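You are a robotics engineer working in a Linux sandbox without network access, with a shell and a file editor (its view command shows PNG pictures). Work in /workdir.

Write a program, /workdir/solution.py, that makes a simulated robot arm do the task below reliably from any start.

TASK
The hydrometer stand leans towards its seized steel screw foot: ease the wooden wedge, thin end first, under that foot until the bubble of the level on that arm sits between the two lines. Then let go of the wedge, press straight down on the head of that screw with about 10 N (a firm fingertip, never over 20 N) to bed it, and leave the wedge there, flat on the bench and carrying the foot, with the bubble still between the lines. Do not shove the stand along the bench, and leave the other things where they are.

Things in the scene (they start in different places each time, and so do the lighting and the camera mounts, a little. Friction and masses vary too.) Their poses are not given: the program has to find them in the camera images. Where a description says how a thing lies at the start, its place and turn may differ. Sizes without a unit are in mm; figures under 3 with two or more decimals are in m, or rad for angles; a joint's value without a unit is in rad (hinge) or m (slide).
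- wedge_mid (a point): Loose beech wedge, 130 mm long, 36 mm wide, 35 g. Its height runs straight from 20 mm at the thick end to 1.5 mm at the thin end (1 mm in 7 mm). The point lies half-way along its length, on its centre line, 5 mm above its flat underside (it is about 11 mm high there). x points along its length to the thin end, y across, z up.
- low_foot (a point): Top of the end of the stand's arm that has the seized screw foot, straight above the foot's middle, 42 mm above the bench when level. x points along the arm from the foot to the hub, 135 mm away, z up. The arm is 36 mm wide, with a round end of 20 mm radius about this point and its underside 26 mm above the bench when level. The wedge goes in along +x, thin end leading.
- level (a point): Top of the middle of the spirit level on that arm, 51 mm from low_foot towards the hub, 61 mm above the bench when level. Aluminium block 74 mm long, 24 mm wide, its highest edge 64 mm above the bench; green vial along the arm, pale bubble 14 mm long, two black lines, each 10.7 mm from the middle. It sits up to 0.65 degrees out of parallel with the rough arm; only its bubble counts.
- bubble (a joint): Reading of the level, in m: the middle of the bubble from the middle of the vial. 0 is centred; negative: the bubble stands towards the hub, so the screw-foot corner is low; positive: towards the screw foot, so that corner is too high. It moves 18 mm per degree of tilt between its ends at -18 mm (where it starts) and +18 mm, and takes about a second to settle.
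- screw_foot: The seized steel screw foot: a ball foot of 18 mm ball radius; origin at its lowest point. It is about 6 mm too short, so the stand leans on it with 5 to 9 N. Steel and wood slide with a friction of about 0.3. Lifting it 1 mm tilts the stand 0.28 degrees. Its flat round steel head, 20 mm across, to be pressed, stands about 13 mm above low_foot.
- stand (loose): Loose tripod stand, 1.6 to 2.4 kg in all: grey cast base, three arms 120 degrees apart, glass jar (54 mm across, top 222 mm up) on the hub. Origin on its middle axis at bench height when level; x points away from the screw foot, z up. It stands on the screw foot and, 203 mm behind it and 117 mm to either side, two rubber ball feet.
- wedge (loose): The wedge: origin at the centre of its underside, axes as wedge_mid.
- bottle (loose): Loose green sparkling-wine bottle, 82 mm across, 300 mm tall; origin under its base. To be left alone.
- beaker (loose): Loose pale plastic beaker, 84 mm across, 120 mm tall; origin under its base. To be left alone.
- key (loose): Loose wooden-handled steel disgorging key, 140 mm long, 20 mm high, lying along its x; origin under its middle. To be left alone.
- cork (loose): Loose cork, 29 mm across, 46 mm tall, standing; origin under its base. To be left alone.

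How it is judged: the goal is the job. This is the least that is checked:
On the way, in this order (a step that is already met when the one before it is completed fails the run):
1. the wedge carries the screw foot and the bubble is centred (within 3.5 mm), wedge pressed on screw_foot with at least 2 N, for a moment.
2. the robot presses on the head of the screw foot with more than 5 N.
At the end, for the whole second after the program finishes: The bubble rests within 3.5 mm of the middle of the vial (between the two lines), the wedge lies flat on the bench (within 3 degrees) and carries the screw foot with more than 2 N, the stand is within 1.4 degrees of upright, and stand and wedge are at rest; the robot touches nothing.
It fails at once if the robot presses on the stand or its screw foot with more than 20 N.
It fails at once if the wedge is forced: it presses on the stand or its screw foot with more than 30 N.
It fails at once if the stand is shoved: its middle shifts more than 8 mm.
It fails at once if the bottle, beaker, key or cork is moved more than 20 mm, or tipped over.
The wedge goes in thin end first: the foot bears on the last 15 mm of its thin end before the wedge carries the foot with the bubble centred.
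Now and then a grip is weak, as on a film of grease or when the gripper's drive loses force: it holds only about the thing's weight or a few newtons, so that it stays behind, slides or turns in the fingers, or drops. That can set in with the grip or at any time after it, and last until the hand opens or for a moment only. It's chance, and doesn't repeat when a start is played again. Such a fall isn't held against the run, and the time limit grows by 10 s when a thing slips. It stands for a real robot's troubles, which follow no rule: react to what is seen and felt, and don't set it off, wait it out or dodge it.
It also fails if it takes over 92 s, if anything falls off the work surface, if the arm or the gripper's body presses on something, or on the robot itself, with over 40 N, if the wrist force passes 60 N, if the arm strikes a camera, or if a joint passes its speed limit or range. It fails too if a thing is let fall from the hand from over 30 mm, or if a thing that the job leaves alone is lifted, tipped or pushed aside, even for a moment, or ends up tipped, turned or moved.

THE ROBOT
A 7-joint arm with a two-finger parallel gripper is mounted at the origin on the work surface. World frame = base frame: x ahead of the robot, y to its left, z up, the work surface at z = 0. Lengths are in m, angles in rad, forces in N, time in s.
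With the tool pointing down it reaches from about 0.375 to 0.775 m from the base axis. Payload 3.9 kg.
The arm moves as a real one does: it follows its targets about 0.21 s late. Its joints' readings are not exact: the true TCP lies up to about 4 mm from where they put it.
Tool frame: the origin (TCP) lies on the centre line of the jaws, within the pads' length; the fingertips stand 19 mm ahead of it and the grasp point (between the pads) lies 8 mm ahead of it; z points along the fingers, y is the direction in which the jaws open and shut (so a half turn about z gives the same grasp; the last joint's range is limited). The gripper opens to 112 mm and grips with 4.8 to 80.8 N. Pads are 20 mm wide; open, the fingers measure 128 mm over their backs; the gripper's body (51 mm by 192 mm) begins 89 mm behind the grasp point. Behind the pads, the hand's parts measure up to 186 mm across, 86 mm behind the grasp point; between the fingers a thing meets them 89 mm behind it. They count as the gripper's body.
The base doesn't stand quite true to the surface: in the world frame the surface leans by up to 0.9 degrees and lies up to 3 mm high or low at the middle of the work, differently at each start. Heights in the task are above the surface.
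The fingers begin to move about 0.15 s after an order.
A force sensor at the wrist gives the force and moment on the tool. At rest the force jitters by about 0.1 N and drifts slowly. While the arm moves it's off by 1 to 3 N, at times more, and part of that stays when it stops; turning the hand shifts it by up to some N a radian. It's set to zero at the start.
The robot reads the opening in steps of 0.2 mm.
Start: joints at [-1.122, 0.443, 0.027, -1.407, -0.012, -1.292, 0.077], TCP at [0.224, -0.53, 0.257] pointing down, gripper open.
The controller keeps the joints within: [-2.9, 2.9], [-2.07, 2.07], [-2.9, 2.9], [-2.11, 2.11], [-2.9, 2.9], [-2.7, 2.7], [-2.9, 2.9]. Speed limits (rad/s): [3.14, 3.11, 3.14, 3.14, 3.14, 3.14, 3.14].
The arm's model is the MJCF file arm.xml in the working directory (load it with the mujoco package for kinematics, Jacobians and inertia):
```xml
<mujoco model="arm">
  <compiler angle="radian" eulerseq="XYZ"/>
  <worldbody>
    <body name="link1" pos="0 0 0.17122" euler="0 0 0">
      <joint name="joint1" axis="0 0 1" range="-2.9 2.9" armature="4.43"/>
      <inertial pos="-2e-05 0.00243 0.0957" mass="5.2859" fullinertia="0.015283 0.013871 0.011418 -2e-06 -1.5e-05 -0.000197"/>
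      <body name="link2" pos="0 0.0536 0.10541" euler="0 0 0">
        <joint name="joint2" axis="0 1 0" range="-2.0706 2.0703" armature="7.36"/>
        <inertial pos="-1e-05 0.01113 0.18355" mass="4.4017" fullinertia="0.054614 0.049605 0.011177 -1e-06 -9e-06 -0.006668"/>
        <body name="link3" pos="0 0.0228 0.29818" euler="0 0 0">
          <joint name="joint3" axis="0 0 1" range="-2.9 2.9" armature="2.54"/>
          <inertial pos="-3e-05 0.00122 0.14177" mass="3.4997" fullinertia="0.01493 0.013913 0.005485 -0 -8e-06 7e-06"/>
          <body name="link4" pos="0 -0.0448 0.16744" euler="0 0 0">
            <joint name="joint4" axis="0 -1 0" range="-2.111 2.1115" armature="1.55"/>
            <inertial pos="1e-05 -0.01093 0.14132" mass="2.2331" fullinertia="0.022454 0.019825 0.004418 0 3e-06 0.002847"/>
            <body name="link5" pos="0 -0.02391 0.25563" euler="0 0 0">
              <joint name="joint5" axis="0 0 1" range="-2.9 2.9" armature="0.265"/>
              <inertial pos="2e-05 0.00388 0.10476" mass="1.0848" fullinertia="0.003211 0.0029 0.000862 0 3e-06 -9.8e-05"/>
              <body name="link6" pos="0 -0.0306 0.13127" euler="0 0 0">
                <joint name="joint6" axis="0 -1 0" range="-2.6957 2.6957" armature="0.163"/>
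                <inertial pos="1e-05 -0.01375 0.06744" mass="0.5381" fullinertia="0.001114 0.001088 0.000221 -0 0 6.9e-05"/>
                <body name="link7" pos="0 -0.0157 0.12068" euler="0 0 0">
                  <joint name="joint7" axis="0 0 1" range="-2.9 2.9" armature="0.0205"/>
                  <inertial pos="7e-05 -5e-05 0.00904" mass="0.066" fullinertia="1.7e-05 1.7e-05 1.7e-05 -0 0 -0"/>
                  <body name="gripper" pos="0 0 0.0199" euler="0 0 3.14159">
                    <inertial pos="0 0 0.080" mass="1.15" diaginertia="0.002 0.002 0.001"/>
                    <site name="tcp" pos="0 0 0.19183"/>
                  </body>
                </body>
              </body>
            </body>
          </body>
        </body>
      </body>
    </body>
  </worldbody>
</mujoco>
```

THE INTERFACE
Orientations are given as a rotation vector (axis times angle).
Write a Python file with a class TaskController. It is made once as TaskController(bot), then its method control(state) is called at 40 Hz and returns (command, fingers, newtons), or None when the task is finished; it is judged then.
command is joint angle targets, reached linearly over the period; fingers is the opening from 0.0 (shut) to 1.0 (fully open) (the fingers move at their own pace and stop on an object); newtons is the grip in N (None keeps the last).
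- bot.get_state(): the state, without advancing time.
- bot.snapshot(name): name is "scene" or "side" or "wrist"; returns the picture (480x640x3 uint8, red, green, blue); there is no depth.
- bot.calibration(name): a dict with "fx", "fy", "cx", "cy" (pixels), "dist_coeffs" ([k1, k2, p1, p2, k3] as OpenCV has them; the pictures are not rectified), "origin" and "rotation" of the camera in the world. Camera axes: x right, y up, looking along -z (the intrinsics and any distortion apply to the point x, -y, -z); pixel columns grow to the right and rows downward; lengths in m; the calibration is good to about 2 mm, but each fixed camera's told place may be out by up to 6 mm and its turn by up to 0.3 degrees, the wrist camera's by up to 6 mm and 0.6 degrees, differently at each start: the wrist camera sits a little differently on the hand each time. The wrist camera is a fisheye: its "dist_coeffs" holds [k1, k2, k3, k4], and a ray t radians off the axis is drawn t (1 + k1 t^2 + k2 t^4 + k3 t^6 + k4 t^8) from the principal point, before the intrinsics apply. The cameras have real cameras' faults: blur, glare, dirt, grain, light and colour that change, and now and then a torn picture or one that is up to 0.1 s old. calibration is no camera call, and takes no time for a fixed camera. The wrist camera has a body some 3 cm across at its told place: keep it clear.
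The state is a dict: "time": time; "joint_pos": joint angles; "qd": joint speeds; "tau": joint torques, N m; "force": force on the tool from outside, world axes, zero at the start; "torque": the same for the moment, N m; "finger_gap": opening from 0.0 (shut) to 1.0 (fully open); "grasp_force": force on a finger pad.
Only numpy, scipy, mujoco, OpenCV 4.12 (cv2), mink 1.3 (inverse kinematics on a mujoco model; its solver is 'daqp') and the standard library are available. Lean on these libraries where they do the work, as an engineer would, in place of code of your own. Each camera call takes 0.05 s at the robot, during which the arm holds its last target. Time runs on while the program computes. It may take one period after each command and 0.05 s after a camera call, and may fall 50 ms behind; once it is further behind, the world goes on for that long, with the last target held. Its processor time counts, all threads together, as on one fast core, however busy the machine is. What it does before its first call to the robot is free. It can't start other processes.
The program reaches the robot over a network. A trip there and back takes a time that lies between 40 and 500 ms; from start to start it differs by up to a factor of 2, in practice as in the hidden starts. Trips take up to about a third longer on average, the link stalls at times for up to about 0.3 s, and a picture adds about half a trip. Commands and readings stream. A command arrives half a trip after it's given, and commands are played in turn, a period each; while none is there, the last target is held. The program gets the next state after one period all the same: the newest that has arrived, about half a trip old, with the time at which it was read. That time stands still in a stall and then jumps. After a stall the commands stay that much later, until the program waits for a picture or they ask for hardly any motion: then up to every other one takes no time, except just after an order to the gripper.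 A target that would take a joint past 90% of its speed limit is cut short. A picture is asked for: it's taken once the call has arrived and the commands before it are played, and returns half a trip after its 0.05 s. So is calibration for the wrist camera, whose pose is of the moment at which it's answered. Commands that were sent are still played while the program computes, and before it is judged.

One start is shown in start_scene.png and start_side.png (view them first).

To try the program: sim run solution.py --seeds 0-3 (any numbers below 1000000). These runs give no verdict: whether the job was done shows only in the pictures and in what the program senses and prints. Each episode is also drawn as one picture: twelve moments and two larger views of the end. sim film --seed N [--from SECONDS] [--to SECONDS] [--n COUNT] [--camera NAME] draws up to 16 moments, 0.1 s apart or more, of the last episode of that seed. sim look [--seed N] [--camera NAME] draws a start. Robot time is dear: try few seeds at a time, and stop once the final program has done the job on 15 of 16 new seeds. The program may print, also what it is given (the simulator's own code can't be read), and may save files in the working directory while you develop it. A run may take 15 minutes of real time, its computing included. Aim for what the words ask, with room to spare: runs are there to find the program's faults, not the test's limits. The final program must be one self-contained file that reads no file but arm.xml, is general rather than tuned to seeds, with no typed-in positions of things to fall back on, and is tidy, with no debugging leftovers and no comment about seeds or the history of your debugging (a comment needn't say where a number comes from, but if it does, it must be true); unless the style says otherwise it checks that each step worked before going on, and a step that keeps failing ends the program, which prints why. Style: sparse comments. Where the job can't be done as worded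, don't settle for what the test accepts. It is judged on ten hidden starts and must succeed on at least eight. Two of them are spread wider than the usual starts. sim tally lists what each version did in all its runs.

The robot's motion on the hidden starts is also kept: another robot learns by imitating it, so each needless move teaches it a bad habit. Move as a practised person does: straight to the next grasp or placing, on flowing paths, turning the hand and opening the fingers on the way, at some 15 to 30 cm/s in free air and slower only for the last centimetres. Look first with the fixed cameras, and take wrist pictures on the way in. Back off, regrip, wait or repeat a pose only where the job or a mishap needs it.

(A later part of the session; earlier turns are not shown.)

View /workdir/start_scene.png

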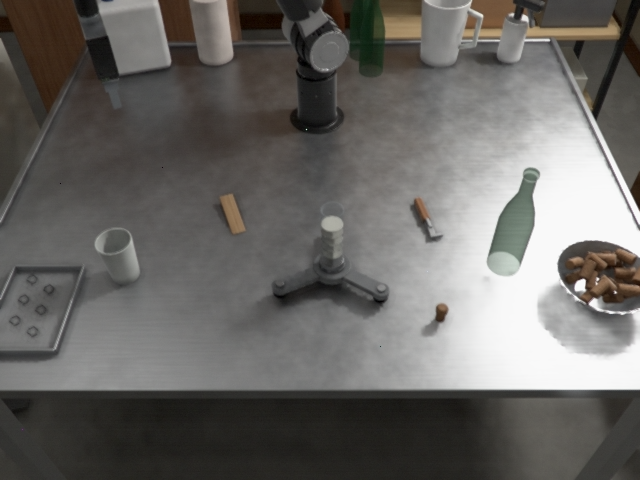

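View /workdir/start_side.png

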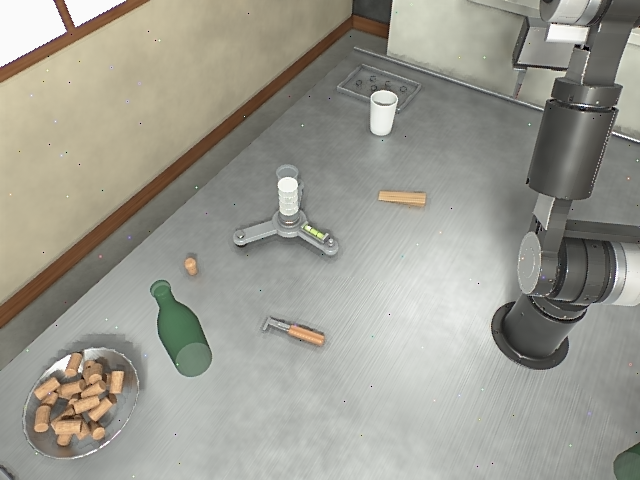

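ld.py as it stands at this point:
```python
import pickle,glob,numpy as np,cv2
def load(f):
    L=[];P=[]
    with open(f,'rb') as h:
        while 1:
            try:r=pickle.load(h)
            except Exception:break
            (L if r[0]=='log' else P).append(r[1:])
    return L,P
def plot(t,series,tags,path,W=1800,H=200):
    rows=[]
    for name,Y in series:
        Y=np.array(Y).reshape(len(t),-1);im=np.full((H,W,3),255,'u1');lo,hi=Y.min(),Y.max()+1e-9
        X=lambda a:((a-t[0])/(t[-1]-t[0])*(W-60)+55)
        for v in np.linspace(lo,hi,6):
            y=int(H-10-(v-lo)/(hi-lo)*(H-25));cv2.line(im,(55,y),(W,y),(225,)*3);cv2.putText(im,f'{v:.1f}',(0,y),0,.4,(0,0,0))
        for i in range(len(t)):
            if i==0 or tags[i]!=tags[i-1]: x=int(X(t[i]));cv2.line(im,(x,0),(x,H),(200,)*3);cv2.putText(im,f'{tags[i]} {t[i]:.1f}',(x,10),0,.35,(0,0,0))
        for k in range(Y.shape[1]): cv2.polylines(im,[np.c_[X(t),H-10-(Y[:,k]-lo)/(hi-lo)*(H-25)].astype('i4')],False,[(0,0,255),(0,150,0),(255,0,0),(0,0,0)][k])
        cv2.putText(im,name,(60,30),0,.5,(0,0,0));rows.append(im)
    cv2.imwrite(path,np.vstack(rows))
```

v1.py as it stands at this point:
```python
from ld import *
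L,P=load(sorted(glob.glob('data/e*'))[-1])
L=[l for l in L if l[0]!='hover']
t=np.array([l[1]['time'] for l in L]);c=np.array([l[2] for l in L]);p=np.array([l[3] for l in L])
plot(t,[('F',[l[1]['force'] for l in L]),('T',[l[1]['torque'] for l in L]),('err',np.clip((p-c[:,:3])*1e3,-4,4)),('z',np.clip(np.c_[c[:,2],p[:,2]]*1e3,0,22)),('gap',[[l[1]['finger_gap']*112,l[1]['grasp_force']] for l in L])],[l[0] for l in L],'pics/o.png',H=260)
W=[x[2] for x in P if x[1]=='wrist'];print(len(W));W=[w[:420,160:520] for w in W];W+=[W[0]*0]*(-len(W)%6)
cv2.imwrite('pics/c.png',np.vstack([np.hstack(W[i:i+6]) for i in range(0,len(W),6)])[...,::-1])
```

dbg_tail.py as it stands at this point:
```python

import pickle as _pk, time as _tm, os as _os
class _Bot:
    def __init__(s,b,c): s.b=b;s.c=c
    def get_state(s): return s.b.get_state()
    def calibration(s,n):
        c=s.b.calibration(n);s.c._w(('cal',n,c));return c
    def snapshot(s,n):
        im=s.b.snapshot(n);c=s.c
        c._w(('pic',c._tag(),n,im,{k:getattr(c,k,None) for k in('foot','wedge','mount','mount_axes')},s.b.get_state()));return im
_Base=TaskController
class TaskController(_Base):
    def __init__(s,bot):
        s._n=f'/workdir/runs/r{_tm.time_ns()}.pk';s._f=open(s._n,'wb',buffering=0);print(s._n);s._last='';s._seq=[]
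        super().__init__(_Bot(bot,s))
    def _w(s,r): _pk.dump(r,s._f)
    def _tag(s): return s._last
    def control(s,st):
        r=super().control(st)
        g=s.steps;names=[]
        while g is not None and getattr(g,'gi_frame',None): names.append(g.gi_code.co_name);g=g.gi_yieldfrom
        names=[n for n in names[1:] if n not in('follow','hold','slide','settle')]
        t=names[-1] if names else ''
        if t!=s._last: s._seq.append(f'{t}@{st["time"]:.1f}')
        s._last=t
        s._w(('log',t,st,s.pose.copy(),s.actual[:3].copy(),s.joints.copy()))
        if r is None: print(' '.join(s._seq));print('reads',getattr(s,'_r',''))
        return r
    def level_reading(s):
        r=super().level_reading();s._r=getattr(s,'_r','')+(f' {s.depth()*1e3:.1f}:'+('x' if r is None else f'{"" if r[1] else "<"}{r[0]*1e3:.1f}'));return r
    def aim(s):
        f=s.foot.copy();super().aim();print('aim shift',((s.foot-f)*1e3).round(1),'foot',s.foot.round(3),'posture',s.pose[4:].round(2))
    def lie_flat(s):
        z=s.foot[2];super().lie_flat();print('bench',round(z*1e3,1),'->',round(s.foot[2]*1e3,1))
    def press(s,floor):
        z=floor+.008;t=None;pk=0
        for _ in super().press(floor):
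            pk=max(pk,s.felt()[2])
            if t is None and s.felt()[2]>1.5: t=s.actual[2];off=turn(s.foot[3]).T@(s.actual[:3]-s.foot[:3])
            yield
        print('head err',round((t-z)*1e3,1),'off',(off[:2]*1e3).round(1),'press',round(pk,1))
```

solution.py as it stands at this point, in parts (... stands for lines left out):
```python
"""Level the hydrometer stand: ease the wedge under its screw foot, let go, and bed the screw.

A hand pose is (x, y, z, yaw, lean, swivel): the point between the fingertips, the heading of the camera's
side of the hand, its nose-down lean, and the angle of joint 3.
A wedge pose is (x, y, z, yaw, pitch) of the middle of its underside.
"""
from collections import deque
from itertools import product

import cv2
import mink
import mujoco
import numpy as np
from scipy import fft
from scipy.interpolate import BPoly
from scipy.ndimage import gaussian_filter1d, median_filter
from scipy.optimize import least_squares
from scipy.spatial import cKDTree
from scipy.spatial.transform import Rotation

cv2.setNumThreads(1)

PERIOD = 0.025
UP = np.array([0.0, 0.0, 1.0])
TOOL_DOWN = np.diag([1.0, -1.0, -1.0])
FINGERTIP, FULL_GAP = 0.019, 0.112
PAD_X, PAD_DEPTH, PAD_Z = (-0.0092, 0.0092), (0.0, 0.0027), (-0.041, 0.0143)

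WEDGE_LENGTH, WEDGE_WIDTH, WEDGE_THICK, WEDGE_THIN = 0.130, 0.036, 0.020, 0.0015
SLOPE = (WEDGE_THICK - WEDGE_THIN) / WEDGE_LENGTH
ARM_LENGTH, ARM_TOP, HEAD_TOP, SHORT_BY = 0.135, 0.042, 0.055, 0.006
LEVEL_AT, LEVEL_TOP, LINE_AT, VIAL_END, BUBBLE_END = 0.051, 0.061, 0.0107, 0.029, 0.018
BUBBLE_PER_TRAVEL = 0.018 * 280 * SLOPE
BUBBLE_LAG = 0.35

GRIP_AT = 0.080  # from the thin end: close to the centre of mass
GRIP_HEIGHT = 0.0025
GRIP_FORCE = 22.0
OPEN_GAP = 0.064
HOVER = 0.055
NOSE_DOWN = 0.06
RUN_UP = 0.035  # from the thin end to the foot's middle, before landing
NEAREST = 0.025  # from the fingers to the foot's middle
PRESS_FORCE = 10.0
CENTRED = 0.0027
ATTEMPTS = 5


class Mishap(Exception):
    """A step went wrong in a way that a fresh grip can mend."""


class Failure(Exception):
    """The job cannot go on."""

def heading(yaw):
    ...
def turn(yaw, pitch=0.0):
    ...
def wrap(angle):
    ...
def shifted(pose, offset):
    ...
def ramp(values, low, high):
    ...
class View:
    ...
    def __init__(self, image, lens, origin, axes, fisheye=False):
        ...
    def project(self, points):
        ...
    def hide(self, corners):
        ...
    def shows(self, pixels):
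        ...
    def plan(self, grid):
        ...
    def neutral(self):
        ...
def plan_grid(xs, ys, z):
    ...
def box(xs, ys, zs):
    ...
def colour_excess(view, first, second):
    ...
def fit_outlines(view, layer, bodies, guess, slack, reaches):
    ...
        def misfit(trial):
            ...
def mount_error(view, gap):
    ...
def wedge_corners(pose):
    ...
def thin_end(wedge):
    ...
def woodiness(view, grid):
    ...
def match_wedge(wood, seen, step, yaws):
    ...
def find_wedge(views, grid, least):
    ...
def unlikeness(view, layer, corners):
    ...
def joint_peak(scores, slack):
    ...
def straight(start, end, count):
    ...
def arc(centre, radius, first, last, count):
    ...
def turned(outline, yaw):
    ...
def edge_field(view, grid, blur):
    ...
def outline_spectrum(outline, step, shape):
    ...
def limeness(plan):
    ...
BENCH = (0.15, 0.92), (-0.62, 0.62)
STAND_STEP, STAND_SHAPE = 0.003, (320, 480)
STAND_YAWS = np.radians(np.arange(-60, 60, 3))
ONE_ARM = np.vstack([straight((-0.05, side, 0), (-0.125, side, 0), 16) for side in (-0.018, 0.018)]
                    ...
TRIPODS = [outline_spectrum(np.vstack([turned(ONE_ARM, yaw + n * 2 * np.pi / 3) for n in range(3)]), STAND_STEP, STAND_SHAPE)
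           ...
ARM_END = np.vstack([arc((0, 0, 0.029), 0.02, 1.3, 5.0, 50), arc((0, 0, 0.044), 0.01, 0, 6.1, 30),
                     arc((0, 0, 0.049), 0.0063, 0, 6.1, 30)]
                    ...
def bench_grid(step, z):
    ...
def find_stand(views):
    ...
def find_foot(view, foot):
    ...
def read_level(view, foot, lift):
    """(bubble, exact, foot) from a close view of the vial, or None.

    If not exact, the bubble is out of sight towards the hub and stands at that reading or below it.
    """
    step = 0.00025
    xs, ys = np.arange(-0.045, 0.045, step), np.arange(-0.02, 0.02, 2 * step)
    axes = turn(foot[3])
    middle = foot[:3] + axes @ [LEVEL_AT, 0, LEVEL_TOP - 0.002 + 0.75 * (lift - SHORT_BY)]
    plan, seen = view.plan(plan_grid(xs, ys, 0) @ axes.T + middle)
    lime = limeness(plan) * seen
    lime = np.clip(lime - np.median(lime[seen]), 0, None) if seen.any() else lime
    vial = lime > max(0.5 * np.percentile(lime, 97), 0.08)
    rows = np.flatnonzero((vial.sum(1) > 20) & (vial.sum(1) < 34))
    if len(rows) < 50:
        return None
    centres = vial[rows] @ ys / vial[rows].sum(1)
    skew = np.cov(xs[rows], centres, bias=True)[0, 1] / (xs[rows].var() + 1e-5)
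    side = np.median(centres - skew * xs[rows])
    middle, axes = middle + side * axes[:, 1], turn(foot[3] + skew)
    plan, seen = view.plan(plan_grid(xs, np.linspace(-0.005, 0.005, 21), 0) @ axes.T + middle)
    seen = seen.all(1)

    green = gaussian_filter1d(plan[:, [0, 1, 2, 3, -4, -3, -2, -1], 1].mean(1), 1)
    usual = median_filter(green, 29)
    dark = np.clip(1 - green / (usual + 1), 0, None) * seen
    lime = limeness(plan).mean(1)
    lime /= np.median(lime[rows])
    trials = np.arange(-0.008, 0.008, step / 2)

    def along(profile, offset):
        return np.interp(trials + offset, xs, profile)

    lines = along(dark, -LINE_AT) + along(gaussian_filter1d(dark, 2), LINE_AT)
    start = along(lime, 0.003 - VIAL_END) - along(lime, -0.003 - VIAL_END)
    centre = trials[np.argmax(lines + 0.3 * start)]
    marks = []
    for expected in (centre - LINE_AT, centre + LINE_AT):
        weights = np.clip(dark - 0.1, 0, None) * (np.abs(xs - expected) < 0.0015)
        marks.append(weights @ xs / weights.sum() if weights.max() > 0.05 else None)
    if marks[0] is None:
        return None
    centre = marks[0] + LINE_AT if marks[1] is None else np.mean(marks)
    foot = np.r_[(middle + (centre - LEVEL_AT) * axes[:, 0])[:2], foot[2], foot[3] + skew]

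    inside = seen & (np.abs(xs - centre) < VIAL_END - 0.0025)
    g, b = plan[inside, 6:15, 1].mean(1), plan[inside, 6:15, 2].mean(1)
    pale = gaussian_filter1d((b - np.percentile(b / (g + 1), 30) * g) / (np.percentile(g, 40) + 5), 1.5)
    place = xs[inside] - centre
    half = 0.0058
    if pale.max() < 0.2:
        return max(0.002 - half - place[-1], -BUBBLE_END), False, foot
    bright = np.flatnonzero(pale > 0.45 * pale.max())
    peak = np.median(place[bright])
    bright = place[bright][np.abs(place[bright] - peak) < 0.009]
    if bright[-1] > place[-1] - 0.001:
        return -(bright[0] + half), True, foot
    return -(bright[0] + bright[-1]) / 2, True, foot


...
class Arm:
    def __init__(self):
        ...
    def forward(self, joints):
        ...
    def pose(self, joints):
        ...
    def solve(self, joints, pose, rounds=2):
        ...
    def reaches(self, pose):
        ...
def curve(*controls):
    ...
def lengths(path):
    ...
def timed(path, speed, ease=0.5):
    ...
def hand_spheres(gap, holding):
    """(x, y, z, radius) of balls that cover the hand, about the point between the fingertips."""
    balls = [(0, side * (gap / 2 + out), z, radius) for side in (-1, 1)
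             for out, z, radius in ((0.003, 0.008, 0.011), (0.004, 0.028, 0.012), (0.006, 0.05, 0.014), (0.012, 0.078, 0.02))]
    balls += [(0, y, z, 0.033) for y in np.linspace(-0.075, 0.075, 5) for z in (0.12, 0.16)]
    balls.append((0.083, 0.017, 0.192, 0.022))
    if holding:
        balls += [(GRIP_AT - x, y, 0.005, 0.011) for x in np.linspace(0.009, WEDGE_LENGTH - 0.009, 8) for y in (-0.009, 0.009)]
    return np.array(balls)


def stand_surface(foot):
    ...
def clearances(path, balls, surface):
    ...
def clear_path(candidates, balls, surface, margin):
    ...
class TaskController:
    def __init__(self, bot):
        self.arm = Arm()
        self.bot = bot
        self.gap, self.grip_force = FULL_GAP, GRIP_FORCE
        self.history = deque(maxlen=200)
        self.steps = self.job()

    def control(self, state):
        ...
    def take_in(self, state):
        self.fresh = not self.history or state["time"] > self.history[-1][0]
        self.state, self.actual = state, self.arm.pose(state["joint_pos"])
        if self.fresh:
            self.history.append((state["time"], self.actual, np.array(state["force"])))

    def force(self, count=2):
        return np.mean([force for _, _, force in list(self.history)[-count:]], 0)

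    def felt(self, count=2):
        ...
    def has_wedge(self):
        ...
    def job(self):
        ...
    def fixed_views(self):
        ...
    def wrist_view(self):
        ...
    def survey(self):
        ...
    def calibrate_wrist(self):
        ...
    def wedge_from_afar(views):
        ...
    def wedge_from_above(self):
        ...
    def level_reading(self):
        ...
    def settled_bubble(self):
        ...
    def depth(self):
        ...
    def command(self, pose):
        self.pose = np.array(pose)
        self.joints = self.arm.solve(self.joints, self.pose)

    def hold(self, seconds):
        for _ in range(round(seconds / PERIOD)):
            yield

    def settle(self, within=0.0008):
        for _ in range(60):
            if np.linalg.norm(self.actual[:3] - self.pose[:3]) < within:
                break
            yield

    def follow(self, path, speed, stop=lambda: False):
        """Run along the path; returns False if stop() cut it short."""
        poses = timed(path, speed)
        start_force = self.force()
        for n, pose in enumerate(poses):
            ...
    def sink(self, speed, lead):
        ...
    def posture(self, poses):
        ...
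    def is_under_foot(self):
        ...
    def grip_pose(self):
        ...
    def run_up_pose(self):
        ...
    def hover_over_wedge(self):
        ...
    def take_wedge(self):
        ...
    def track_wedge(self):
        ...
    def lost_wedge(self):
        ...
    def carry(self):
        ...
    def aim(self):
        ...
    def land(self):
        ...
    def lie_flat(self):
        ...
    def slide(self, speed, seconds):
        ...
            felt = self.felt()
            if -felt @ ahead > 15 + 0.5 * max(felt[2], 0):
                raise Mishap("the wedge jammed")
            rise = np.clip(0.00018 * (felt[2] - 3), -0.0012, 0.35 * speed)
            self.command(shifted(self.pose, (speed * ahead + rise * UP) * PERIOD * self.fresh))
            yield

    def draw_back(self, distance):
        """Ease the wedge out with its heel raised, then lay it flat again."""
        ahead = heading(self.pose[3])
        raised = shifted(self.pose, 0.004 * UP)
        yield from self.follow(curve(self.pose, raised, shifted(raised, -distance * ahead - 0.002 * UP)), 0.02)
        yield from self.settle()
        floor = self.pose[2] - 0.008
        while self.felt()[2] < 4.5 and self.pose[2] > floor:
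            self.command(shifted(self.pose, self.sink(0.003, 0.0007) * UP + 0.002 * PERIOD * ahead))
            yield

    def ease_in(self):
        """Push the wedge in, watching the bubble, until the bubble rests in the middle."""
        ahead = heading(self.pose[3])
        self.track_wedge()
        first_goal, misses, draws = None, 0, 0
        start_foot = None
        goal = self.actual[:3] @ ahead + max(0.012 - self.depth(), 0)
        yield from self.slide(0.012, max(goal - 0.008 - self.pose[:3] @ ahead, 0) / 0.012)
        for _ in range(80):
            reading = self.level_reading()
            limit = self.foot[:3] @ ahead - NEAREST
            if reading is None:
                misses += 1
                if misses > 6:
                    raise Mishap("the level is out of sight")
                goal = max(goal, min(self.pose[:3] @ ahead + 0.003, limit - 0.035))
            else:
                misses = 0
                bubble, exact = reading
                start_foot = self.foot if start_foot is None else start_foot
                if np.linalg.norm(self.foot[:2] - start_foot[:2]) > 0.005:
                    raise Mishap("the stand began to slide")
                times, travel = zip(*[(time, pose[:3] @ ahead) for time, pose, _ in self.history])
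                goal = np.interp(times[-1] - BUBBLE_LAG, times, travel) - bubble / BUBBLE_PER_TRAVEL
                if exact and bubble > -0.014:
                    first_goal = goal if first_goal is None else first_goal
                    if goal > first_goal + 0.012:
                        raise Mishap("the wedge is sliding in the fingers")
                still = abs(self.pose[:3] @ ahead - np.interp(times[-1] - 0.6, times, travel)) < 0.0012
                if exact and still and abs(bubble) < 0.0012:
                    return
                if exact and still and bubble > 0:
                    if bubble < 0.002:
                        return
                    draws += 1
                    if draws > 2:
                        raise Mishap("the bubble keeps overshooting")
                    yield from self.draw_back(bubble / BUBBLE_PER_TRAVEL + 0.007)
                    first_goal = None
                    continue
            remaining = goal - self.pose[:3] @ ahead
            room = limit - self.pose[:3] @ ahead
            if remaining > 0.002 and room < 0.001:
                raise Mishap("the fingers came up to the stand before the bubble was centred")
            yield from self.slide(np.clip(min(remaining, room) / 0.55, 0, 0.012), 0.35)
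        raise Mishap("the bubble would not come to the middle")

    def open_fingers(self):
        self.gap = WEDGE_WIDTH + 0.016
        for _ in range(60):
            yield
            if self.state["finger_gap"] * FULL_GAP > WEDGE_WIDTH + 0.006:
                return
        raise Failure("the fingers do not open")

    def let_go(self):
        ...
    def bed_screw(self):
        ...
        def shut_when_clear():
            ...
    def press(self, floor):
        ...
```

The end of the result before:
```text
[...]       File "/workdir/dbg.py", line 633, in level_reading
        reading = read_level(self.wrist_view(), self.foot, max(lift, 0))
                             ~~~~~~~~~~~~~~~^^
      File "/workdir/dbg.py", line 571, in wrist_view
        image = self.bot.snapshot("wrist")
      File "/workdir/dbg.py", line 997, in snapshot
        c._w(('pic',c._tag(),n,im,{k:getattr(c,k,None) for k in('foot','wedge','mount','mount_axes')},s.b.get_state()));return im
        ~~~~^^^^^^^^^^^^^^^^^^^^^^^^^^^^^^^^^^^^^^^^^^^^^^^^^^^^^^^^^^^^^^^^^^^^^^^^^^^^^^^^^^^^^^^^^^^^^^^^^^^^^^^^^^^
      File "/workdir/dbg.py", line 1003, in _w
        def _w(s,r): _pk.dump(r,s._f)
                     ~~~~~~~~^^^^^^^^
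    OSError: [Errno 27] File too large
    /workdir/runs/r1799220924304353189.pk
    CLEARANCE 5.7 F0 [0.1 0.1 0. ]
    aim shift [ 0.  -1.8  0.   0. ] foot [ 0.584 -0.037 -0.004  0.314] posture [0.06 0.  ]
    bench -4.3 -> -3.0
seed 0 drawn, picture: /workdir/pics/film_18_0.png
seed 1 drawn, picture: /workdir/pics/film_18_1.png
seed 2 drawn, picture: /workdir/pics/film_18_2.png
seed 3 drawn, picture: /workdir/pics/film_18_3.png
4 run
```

```bash
cd /workdir; cat > view.py <<'E'
import sys
from ld import *
from solution import *
def loadrun(f):
    L=[];P=[];C={}
    with open(f,'rb') as h:
        while 1:
            try:r=pickle.load(h)
            except Exception:break
            if r[0]=='cal':C[r[1]]=r[2]
            elif r[0]=='log':L.append(r[1:])
            else:
                r=list(r[1:])
                if r[2].ndim==1: r[2]=cv2.imdecode(r[2],1)
                P.append(r)
    return L,P,C
if __name__=='__main__':
    f=sys.argv[1];f=sorted(glob.glob('runs/*'))[int(f)] if len(f)<4 else glob.glob('runs/*'+f+'*')[0]
    L,P,C=loadrun(f)
    t0,t1=(float(sys.argv[2]),float(sys.argv[3])) if len(sys.argv)>2 else (0,99)
    L=[l for l in L if t0<l[1]['time']<t1]
    t=np.array([l[1]['time'] for l in L]);c=np.array([l[2] for l in L]);p=np.array([l[3] for l in L])
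    sp=np.r_[0,np.linalg.norm(np.diff(c[:,:3],axis=0),axis=1)*4000]
    zm=p[:,2].min()*1e3
    plot(t,[('F',[l[1]['force'] for l in L]),('speed cm/s',sp),('err',np.clip((p-c[:,:3])*1e3,-4,4)),('z',np.clip(np.c_[c[:,2],p[:,2]]*1e3,zm-2,zm+18)),('xyz',p*1e3-p[-1]*1e3),('gap',[[l[1]['finger_gap']*112,l[1]['grasp_force']] for l in L])],[l[0] for l in L],'pics/o.png',H=190)
    W=[cv2.putText(x[2][:420,190:490].copy(),f"{x[4]['time']:.1f}",(2,14),0,.5,(255,255,0)) for x in P if x[1]=='wrist' and t0<x[4]['time']<t1][:21];W+=[W[0]*0]*(-len(W)%7)
    cv2.imwrite('pics/c.png',np.vstack([np.hstack(W[i:i+7]) for i in range(0,len(W),7)])[...,::-1])
E
python view.py 0 0 28
```

View /workdir/pics/o.png

View /workdir/pics/c.png

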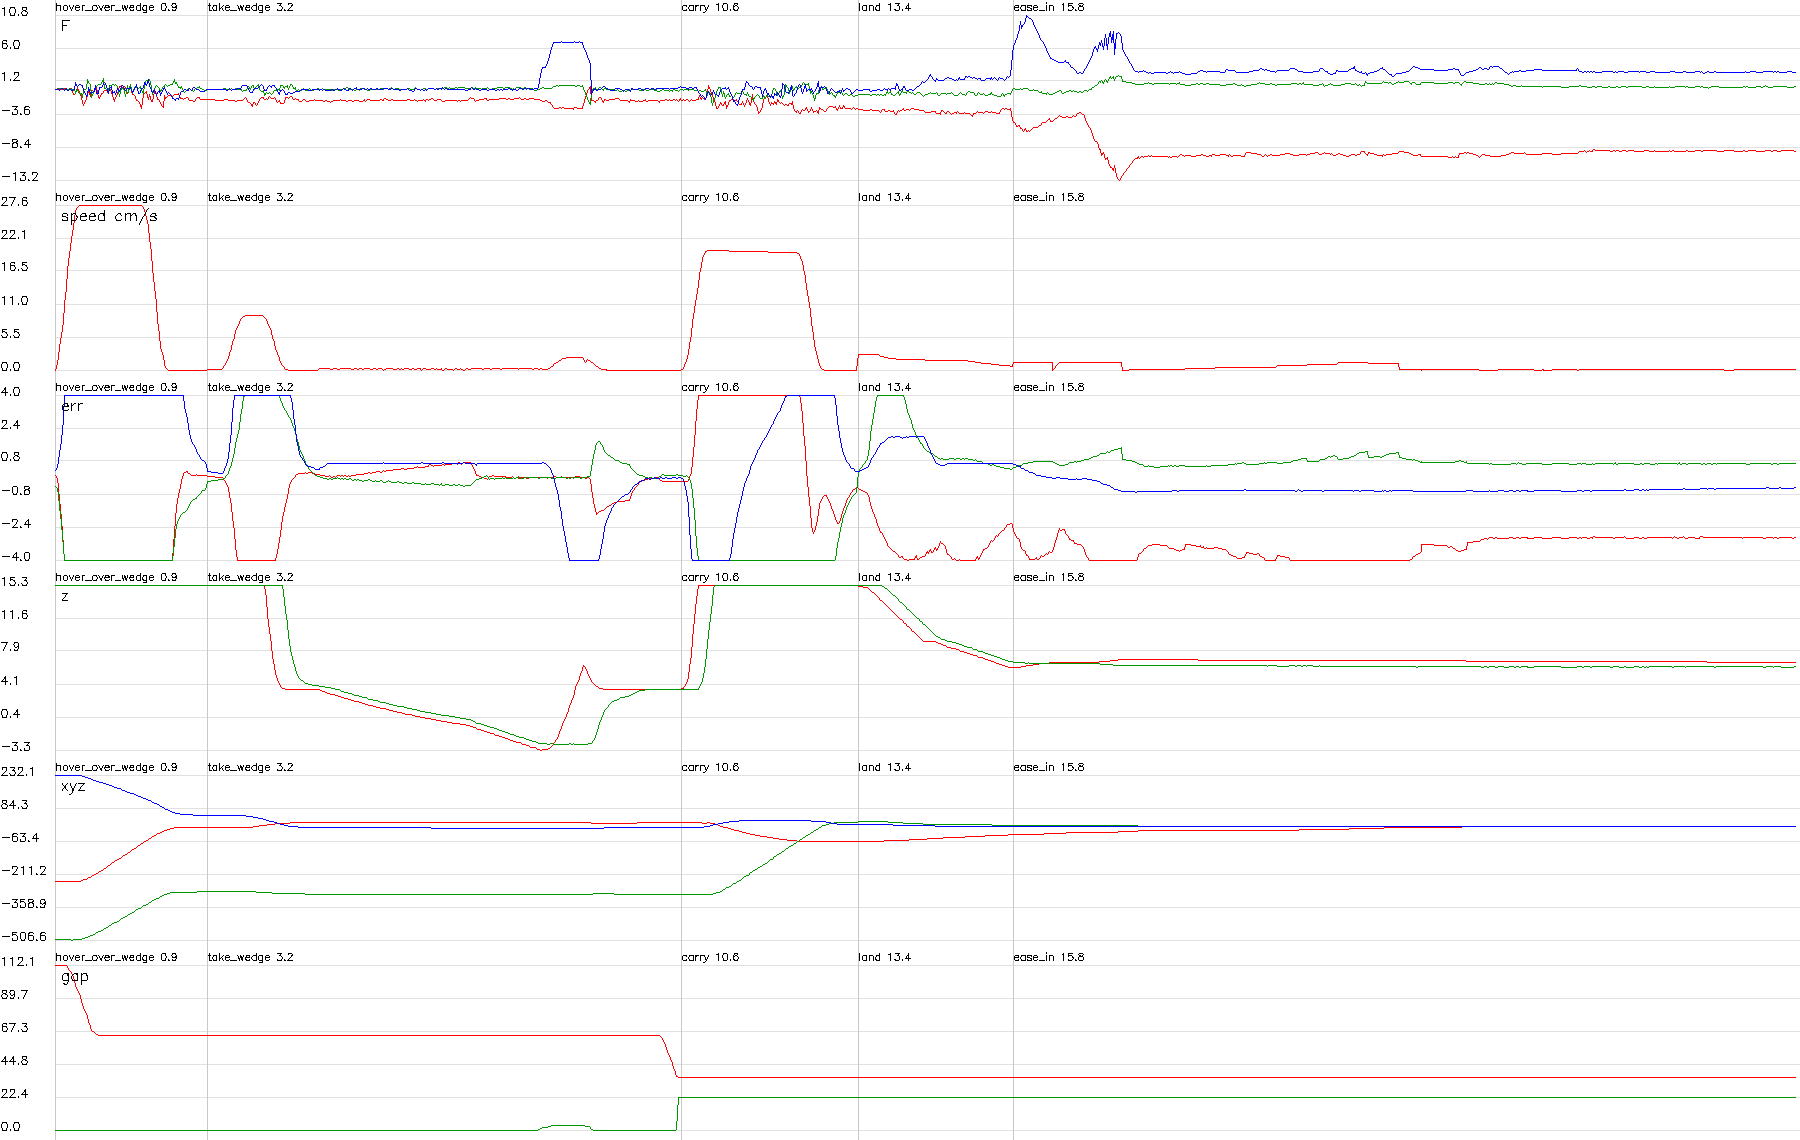

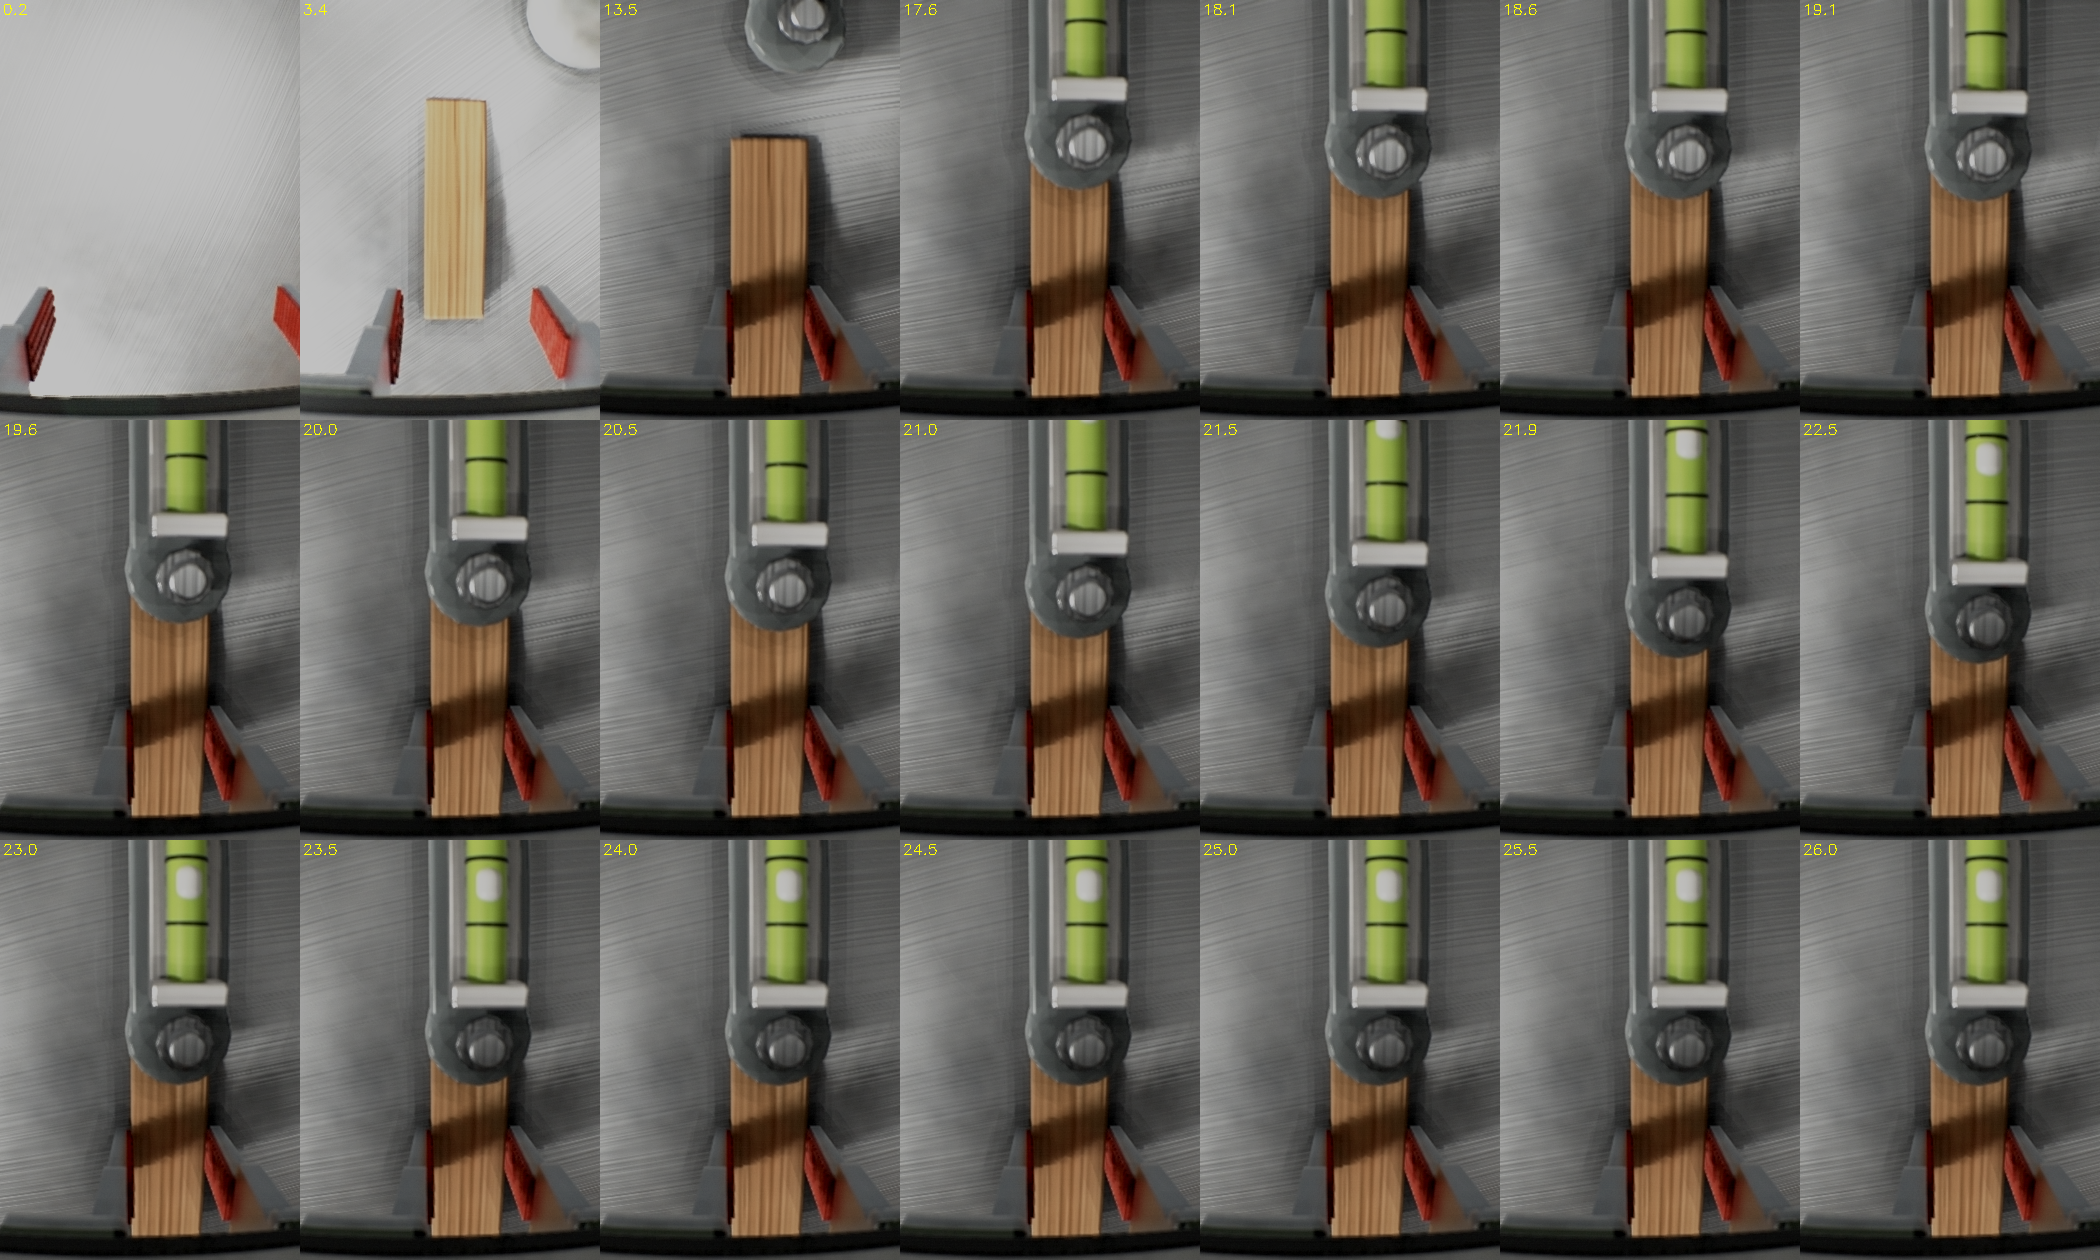

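```bash
cd /workdir; cat > replay.py <<'E'
from view import *
import solution as S
np.set_printoptions(precision=1,suppress=True,linewidth=170)
A=Arm()
def wv(p,C):
    tag,n,im,k,st=p;tcp,ax=A.forward(st['joint_pos']);return View(im,C['wrist'],tcp+ax@k['mount'],ax@k['mount_axes'],True)
if __name__=='__main__':
  for f in sorted(glob.glob('runs/*'))[int(sys.argv[1]):]:
    L,P,C=loadrun(f);W=[p for p in P if p[1]=='wrist'][1:]
    print(f,'wedge shift',(L and (np.array([l[2] for l in L if l[0]=='carry'][0])[:2]+.015*heading(W[0][3]['wedge'][3])[:2]-W[0][3]['wedge'][:2])*1e3),'foot shift',(W[2][3]['foot']-W[1][3]['foot'])*1e3)
    f0=W[2][3]['foot']
    for p in W[2:18]:
        k=p[3];h=heading(k['wedge'][3]);dep=(thin_end(k['wedge'])-k['foot'][:3])@h
        r=read_level(wv(p,C),k['foot'],WEDGE_THIN+SLOPE*dep)
        print(f"  {p[4]['time']:.2f} {(A.pose(p[4]['joint_pos'])[:3]-f0[:3])@h*1e3+80:.1f}",r and (round(r[0]*1e3,1),r[1],(r[2]-f0)*1e3))
E
python replay.py 0
```

```text
runs/r1799220924270280654.pk wedge shift [10.6 -3.5] foot shift [ 12.  -11.4   3.1   0. ]
  17.64 -2.4 (np.float64(-0.1), False, array([1.5, 1. , 0. , 4.2]))
  18.12 -0.4 (np.float64(-3.2), False, array([0.1, 1.1, 0. , 9.4]))
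  18.61 0.1 (np.float64(-3.4), False, array([0.3, 1.1, 0. , 9. ]))
  19.07 0.6 (np.float64(-4.1), False, array([0.2, 1.1, 0. , 9.2]))
  19.56 1.7 (np.float64(-4.8), False, array([ 0.4,  1. ,  0. , 10.7]))
  20.03 3.0 (np.float64(-6.1), False, array([ 0.6,  0.9,  0. , 10.7]))
  20.51 5.0 (np.float64(-7.7), False, array([ 0.9,  0.9,  0. , 11.1]))
  20.99 8.0 (np.float64(-11.2), True, array([ 1.2,  0.8,  0. , 11.9]))
  21.46 11.8 (np.float64(-9.7), True, array([ 1.5,  0.7,  0. , 12.1]))
  21.94 15.7 (np.float64(-5.8), True, array([ 1.6,  0.7,  0. , 11.6]))
  22.52 17.2 (np.float64(-3.2), True, array([0.9, 0.9, 0. , 8.5]))
  23.01 17.8 (np.float64(-2.4), True, array([1.1, 0.8, 0. , 9.7]))
  23.49 18.0 (np.float64(-1.9), True, array([0.9, 0.9, 0. , 9.4]))
  23.98 18.0 (np.float64(-1.8), True, array([0.9, 0.9, 0. , 9.8]))
  24.54 18.0 (np.float64(-1.7), True, array([ 0.9,  0.9,  0. , 10. ]))
  25.02 18.0 (np.float64(-1.7), True, array([0.9, 0.9, 0. , 9.8]))
runs/r1799220924288050727.pk wedge shift [-0.7  3.3] foot shift [-1.2 -9.   3.2  0. ]
  20.27 0.7 (np.float64(-2.6), False, array([ 0.5,  1.9,  0. , -1.9]))
  20.79 2.2 (np.float64(-5.0), False, array([ -0.7,   1.9,   0. , -10.2]))
  21.31 4.3 (np.float64(-6.2), False, array([0.3, 1.6, 0. , 0.7]))
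  21.83 7.0 (np.float64(-8.7), False, array([ 0.2,  2.1,  0. , -7.4]))
  22.35 10.6 (np.float64(-11.7), False, array([1. , 1.9, 0. , 0.3]))
  22.87 14.9 (np.float64(-15.6), False, array([ 1. ,  2.4,  0. , -5.3]))
  23.38 19.0 (np.float64(-14.8), True, array([ 1.1,  2.2,  0. , -1.8]))
  23.88 23.3 (np.float64(-10.7), True, array([ 1.3,  2.3,  0. , -2.2]))
  24.38 27.5 (np.float64(-7.8), True, array([ 1.4,  2.5,  0. , -4.4]))
  24.89 31.1 (np.float64(-4.7), True, array([ 1.3,  2.5,  0. , -3.9]))
  25.41 32.7 (np.float64(-2.3), True, array([ 1. ,  2.4,  0. , -4.6]))
  25.92 33.2 (np.float64(-1.2), True, array([ 0.9,  2.2,  0. , -2.6]))
  26.43 33.2 (np.float64(-0.6), True, array([ 0.8,  2.4,  0. , -5.3]))
  27.07 33.3 (np.float64(-0.7), True, array([ 0.8,  2.2,  0. , -2.7]))
  27.58 33.3 (np.float64(-0.6), True, array([ 0.8,  2.3,  0. , -4.3]))
  28.09 33.2 (np.float64(-0.7), True, array([ 0.8,  2.2,  0. , -1.8]))
runs/r1799220924297006963.pk wedge shift [-2.7 -7.2] foot shift [-3.6 -4.2  2.6  0. ]
  16.97 0.2 (np.float64(-3.6), False, array([  2.1,   1.4,   0. , -33.8]))
  17.44 0.7 (np.float64(-6.2), False, array([ -0. ,   1.7,   0. , -41.9]))
  17.92 3.1 (np.float64(-7.8), False, array([  0.8,   1.9,   0. , -40.6]))
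  18.39 6.3 (np.float64(-10.7), False, array([  0.8,   1.7,   0. , -42. ]))
  18.85 9.8 (np.float64(-14.5), True, array([  1.1,   1.6,   0. , -35.7]))
  19.42 13.1 (np.float64(-11.6), True, array([  0.9,   1.7,   0. , -40.2]))
  19.88 16.5 (np.float64(-9.1), True, array([  1.9,   1.5,   0. , -32.6]))
  20.36 20.3 (np.float64(-5.8), True, array([  1.6,   1.7,   0. , -38. ]))
  20.82 22.2 (np.float64(-3.8), True, array([  1.1,   1.6,   0. , -36.1]))
  21.29 23.0 (np.float64(-2.5), True, array([  1. ,   1.7,   0. , -38.2]))
  21.77 23.2 (np.float64(-1.8), True, array([  0.9,   1.6,   0. , -34.3]))
  22.23 23.2 (np.float64(-1.6), True, array([  0.9,   1.8,   0. , -39.1]))
  22.71 23.2 (np.float64(-1.7), True, array([  0.9,   1.8,   0. , -39.3]))
  23.18 23.1 (np.float64(-1.7), True, array([  0.8,   1.7,   0. , -34.8]))
  23.66 23.2 (np.float64(-1.7), True, array([  0.9,   1.8,   0. , -40.3]))
  24.12 23.2 (np.float64(-1.6), True, array([  0.9,   1.7,   0. , -34.9]))
runs/r1799220924304353189.pk wedge shift [-5.3  0.1] foot shift [ 0.  -1.8  1.3  0. ]
  17.03 -1.2 (np.float64(2.3), False, array([1.1, 1.1, 0. , 2.4]))
  17.56 0.5 (np.float64(-1.1), False, array([-0.7,  0.8,  0. ,  1.3]))
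  18.08 0.5 (np.float64(-1.1), False, array([-0.8,  0.8,  0. ,  1.4]))
  18.61 0.5 (np.float64(-1.0), False, array([-0.8,  0.8,  0. ,  1.3]))
  19.12 0.5 (np.float64(-1.0), False, array([-0.8,  0.8,  0. ,  1.3]))
  19.64 0.5 (np.float64(-1.1), False, array([-0.8,  0.8,  0. ,  0.5]))
  20.15 0.4 (np.float64(-1.1), False, array([-0.7,  0.5,  0. ,  0.2]))
  20.68 0.4 (np.float64(-1.0), False, array([-0.8,  0.8,  0. ,  0.4]))
  21.20 0.5 (np.float64(-1.0), False, array([-0.8,  0.8,  0. ,  1. ]))
  21.72 0.5 (np.float64(-1.0), False, array([-0.8,  0.8,  0. ,  0.7]))
  22.23 0.5 (np.float64(-1.1), False, array([-0.8,  0.8,  0. ,  0.3]))
  22.74 0.5 (np.float64(-1.0), False, array([-0.8,  0.8,  0. ,  0. ]))
  23.26 0.4 (np.float64(-1.1), False, array([-0.7,  0.5,  0. ,  0.2]))
  23.78 0.5 (np.float64(-1.0), False, array([-0.8,  0.8,  0. , -1. ]))
  24.30 0.5 (np.float64(-1.1), False, array([-0.7,  0.6,  0. , -1.1]))
  24.82 0.5 (np.float64(-1.1), False, array([-0.8,  0.8,  0. , -1.6]))
```

```bash
cd /workdir; python - <<'E'
s=open('solution.py').read()
def rep(a,b):
    global s
    assert s.count(a)==1,a
    s=s.replace(a,b)
rep("FINGERTIP, FULL_GAP = 0.019, 0.112","FINGERTIP, FULL_GAP = 0.016, 0.112  # the tips meet the bench 16 mm ahead of the TCP")
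rep("BUBBLE_LAG = 0.35","BUBBLE_LAG, ARM_LAG = 0.42, 0.27")
rep("GRIP_HEIGHT = 0.0025","GRIP_HEIGHT = 0.003")
rep("(0.083, 0.017, 0.192, 0.022)","(0.083, 0.017, 0.189, 0.022)")
rep("RUN_UP = 0.035","RUN_UP = 0.032")
rep("max(0.002 - half - place[-1], -BUBBLE_END)","max(-half - place[-1], -BUBBLE_END)")
rep('''            self.history.append((state["time"], self.actual, np.array(state["force"])))

    def force(self, count=2):
        return np.mean([force for _, _, force in list(self.history)[-count:]], 0)
''','''            sent = self.actual if self.pose is None else self.pose
            self.history.append(Sample(state["time"], self.actual[:3], sent[:3], state["force"]))

    def past(self, field, ago):
        """A recorded point as it was so many seconds ago."""
        times = [sample.time for sample in self.history]
        points = np.array([getattr(sample, field) for sample in self.history])
        return np.array([np.interp(times[-1] - ago, times, column) for column in points.T]).T

    def coming(self):
        """Where the hand will stop: under load it stays short of its targets, so count on from where it is."""
        return self.actual[:3] + self.pose[:3] - self.past("sent", ARM_LAG)

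    def force(self, count=2):
        return np.mean([sample.force for sample in list(self.history)[-count:]], 0)
''')
rep("self.history[-1][0]","self.history[-1].time")
rep("from collections import deque","from collections import deque, namedtuple")
rep("ATTEMPTS = 5\n","ATTEMPTS = 5\n\nSample = namedtuple(\"Sample\", \"time reached sent force\")\n")
rep("        self.history = deque(maxlen=200)\n","        self.pose = None\n        self.history = deque(maxlen=120)\n")
rep('''    def settle(self, within=0.0008):
        for _ in range(60):
            if np.linalg.norm(self.actual[:3] - self.pose[:3]) < within:
                break
            yield
''','''    def settle(self, within=0.0005):
        for _ in range(60):
            if np.linalg.norm(self.coming() - self.past("reached", 0.05)) < within:
                break
            yield
''')
a=s.index("    def draw_back(");b=s.index("    def open_fingers(")
s=s[:a]+'''    def draw_back(self, distance):
        """Ease the wedge out with its heel a little raised, then lay it flat again."""
        ahead = heading(self.pose[3])
        start = self.actual[:3]
        for _ in range(round(6 / PERIOD)):
            if (start - self.actual[:3]) @ ahead > distance:
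                break
            rise = 0.008 if self.felt()[2] > 0 else 0.0
            self.command(shifted(self.pose, (rise * UP - 0.008 * ahead * (rise == 0)) * PERIOD * self.fresh))
            yield
        for _ in range(round(6 / PERIOD)):
            if self.felt()[2] > 4.5:
                break
            self.command(shifted(self.pose, (0.003 * ahead - 0.003 * UP) * PERIOD * self.fresh))
            yield

    def ease_in(self):
        """Push the wedge in, watching the bubble, until the bubble rests in the middle."""
        ahead = heading(self.pose[3])
        self.track_wedge()
        goal = self.actual[:3] @ ahead + max(0.013 - self.depth(), 0)
        while goal - self.coming() @ ahead > 0.003:
            yield from self.slide(PUSH_SPEED, PERIOD)
        agos = np.arange(0, 1.6, 0.05)
        first_goal, first_foot, misses, draws = None, None, 0, 0
        for _ in range(50):
            reading = self.level_reading()
            limit = self.foot[:3] @ ahead - NEAREST
            coming = self.coming() @ ahead
            if reading is None:
                misses += 1
                if misses > 5:
                    raise Mishap("the level could not be read")
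            else:
                misses = 0
                bubble, exact = reading
                first_foot = self.foot if first_foot is None else first_foot
                if np.linalg.norm(self.foot[:2] - first_foot[:2]) > 0.005:
                    raise Mishap("the stand began to slide")
                shown = np.average(self.past("reached", agos) @ ahead, weights=np.exp(-agos / BUBBLE_LAG))
                goal = shown - bubble / BUBBLE_PER_TRAVEL
                if exact and bubble > -0.014:
                    first_goal = goal if first_goal is None else first_goal
                    if goal > first_goal + 0.012:
                        raise Mishap("the wedge slid in the fingers")
                if exact and abs(coming - shown) < 0.0012:
                    if -0.001 < bubble < 0.002:
                        return
                    if bubble > 0:
                        draws += 1
                        if draws > 2:
                            raise Mishap("the bubble kept overshooting")
                        yield from self.draw_back(bubble / BUBBLE_PER_TRAVEL + 0.005)
                        first_goal = None
                        continue
            if goal - coming > 0.002 and limit - coming < 0.001:
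                raise Mishap("the fingers came up to the stand before the bubble was centred")
            yield from self.slide(np.clip((min(goal, limit) - coming) / 0.45, 0, PUSH_SPEED), 0.35)
        raise Mishap("the bubble would not come to the middle")

'''+s[b:]
rep("PRESS_FORCE = 10.0","PUSH_SPEED = 0.014\nPRESS_FORCE = 10.0")
open('solution.py','w').write(s)
d=open('dbg_tail.py').read()
d=d.replace("c._w(('pic',c._tag(),n,im,","c._w(('pic',c._tag(),n,im if c._f.tell()<4e7 else im[:1,:1],")
d=d.replace("f=s.foot.copy();super().aim();print('aim shift',","f=s.foot.copy();super().aim();print('mount',(s.mount*1e3).round(1),'aim shift',")
open('dbg_tail.py','w').write(d)
E
cat solution.py dbg_tail.py > dbg.py; sim run dbg.py --seeds 4-7
```

```text
seed 4: ran (31.84 s, 0.44 s of it while the program computed)
  peaks (forces smoothed over 0.04 s; joint_speed as a share of its limit): {'wrist_N': 11.94, 'joint_speed': 0.21}
  printed:
    /workdir/runs/r1799221055621390874.pk
    mount [  81.7  -17.4 -179.4] aim shift [13.2 -3.   0.   0. ] foot [ 0.591 -0.023  0.002 -0.314] posture [0.06 0.  ]
    bench 1.9 -> 3.8
    head err -1.1 off [-0.6 -1. ] press 11.3
    Done: the screw is bedded and the bubble rests at +0.2 mm
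    hover_over_wedge@0.0 take_wedge@5.2 carry@7.1 land@9.4 ease_in@12.3 open_fingers@18.3 bed_screw@18.8 settled_bubble@20.3 press@20.5 bed_screw@29.1 settled_bubble@30.1 @30.4
    reads  4.6:<-9.2 9.7:<-13.9 14.3:-17.6 19.0:-13.7 23.3:-9.1 27.3:-5.7 32.2:-3.0 34.3:-0.9 35.1:0.2 35.2:0.5 35.5:0.5 35.7:0.2 35.6:0.2
seed 5: ran (26.78 s, 0.5 s of it while the program computed)
  peaks (forces smoothed over 0.04 s; joint_speed as a share of its limit): {'wrist_N': 11.48, 'joint_speed': 0.16}
  printed:
    /workdir/runs/r1799221055620239423.pk
    mount [  78.8  -18.5 -177.1] aim shift [1.8 0.6 0.  0. ] foot [ 0.54  -0.013 -0.005 -0.157] posture [0.06 0.  ]
    bench -4.6 -> -0.9
    head err -0.2 off [-0.9 -0.5] press 9.6
    Done: the screw is bedded and the bubble rests at +0.9 mm
    hover_over_wedge@0.0 take_wedge@3.1 carry@5.1 land@8.1 ease_in@10.5 open_fingers@16.3 bed_screw@16.8 settled_bubble@18.2 press@18.4 bed_screw@24.1 settled_bubble@25.1 @25.3
    reads  4.7:<-5.4 9.7:<-8.5 10.0:<-10.6 14.5:<-15.0 19.8:-12.8 24.3:-8.7 29.4:-4.3 33.7:-1.0 35.1:0.4 35.1:1.0 35.2:0.9 35.5:0.7 35.4:0.9
seed 6: ran (28.39 s, 0.43 s of it while the program computed)
  peaks (forces smoothed over 0.04 s; joint_speed as a share of its limit): {'wrist_N': 12.87, 'joint_speed': 0.28}
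  printed:
    /workdir/runs/r1799221055580825285.pk
    mount [  83.1  -19.  -170.6] aim shift [-7.2  4.2  0.   0. ] foot [0.512 0.076 0.003 0.   ] posture [ 0.06 -0.2 ]
    bench 3.5 -> 4.5
    head err -1.1 off [-0.9 -0.5] press 9.7
    Done: the screw is bedded and the bubble rests at +0.8 mm
    hover_over_wedge@0.0 take_wedge@3.7 carry@5.6 land@8.8 ease_in@11.9 open_fingers@17.0 bed_screw@17.7 settled_bubble@19.2 press@19.4 bed_screw@25.6 settled_bubble@26.6 @26.9
    reads  3.5:<-7.8 9.7:<-12.3 14.1:-12.3 15.7:-10.4 20.2:-6.5 25.1:-3.7 28.4:-0.6 28.0:0.8 28.4:0.9 28.8:0.5 28.7:0.8
seed 7: ran (26.17 s, 0.43 s of it while the program computed)
  peaks (forces smoothed over 0.04 s; joint_speed as a share of its limit): {'wrist_N': 12.25, 'joint_speed': 0.26}
  printed:
    /workdir/runs/r1799221055542451937.pk
    mount [  83.1  -16.  -173.2] aim shift [  6.  -11.4   0.    0. ] foot [ 0.475  0.099  0.003 -0.209] posture [ 0.06 -0.4 ]
    bench 2.5 -> 1.1
    head err 1.2 off [-0.1 -0.7] press 9.9
    Done: the screw is bedded and the bubble rests at +0.8 mm
    hover_over_wedge@0.0 take_wedge@4.8 carry@6.8 land@8.7 ease_in@12.5 open_fingers@16.4 bed_screw@16.9 settled_bubble@18.4 press@18.7 bed_screw@23.4 settled_bubble@24.4 @24.7
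    reads  4.5:<-8.9 9.5:-8.4 14.6:-3.4 18.5:-0.4 18.7:0.7 19.7:1.0 19.6:0.9 20.1:0.8 20.0:0.8
seed 4 drawn, picture: /workdir/pics/film_22_4.png
seed 5 drawn, picture: /workdir/pics/film_22_5.png
seed 6 drawn, picture: /workdir/pics/film_22_6.png
seed 7 drawn, picture: /workdir/pics/film_22_7.png
4 run
```

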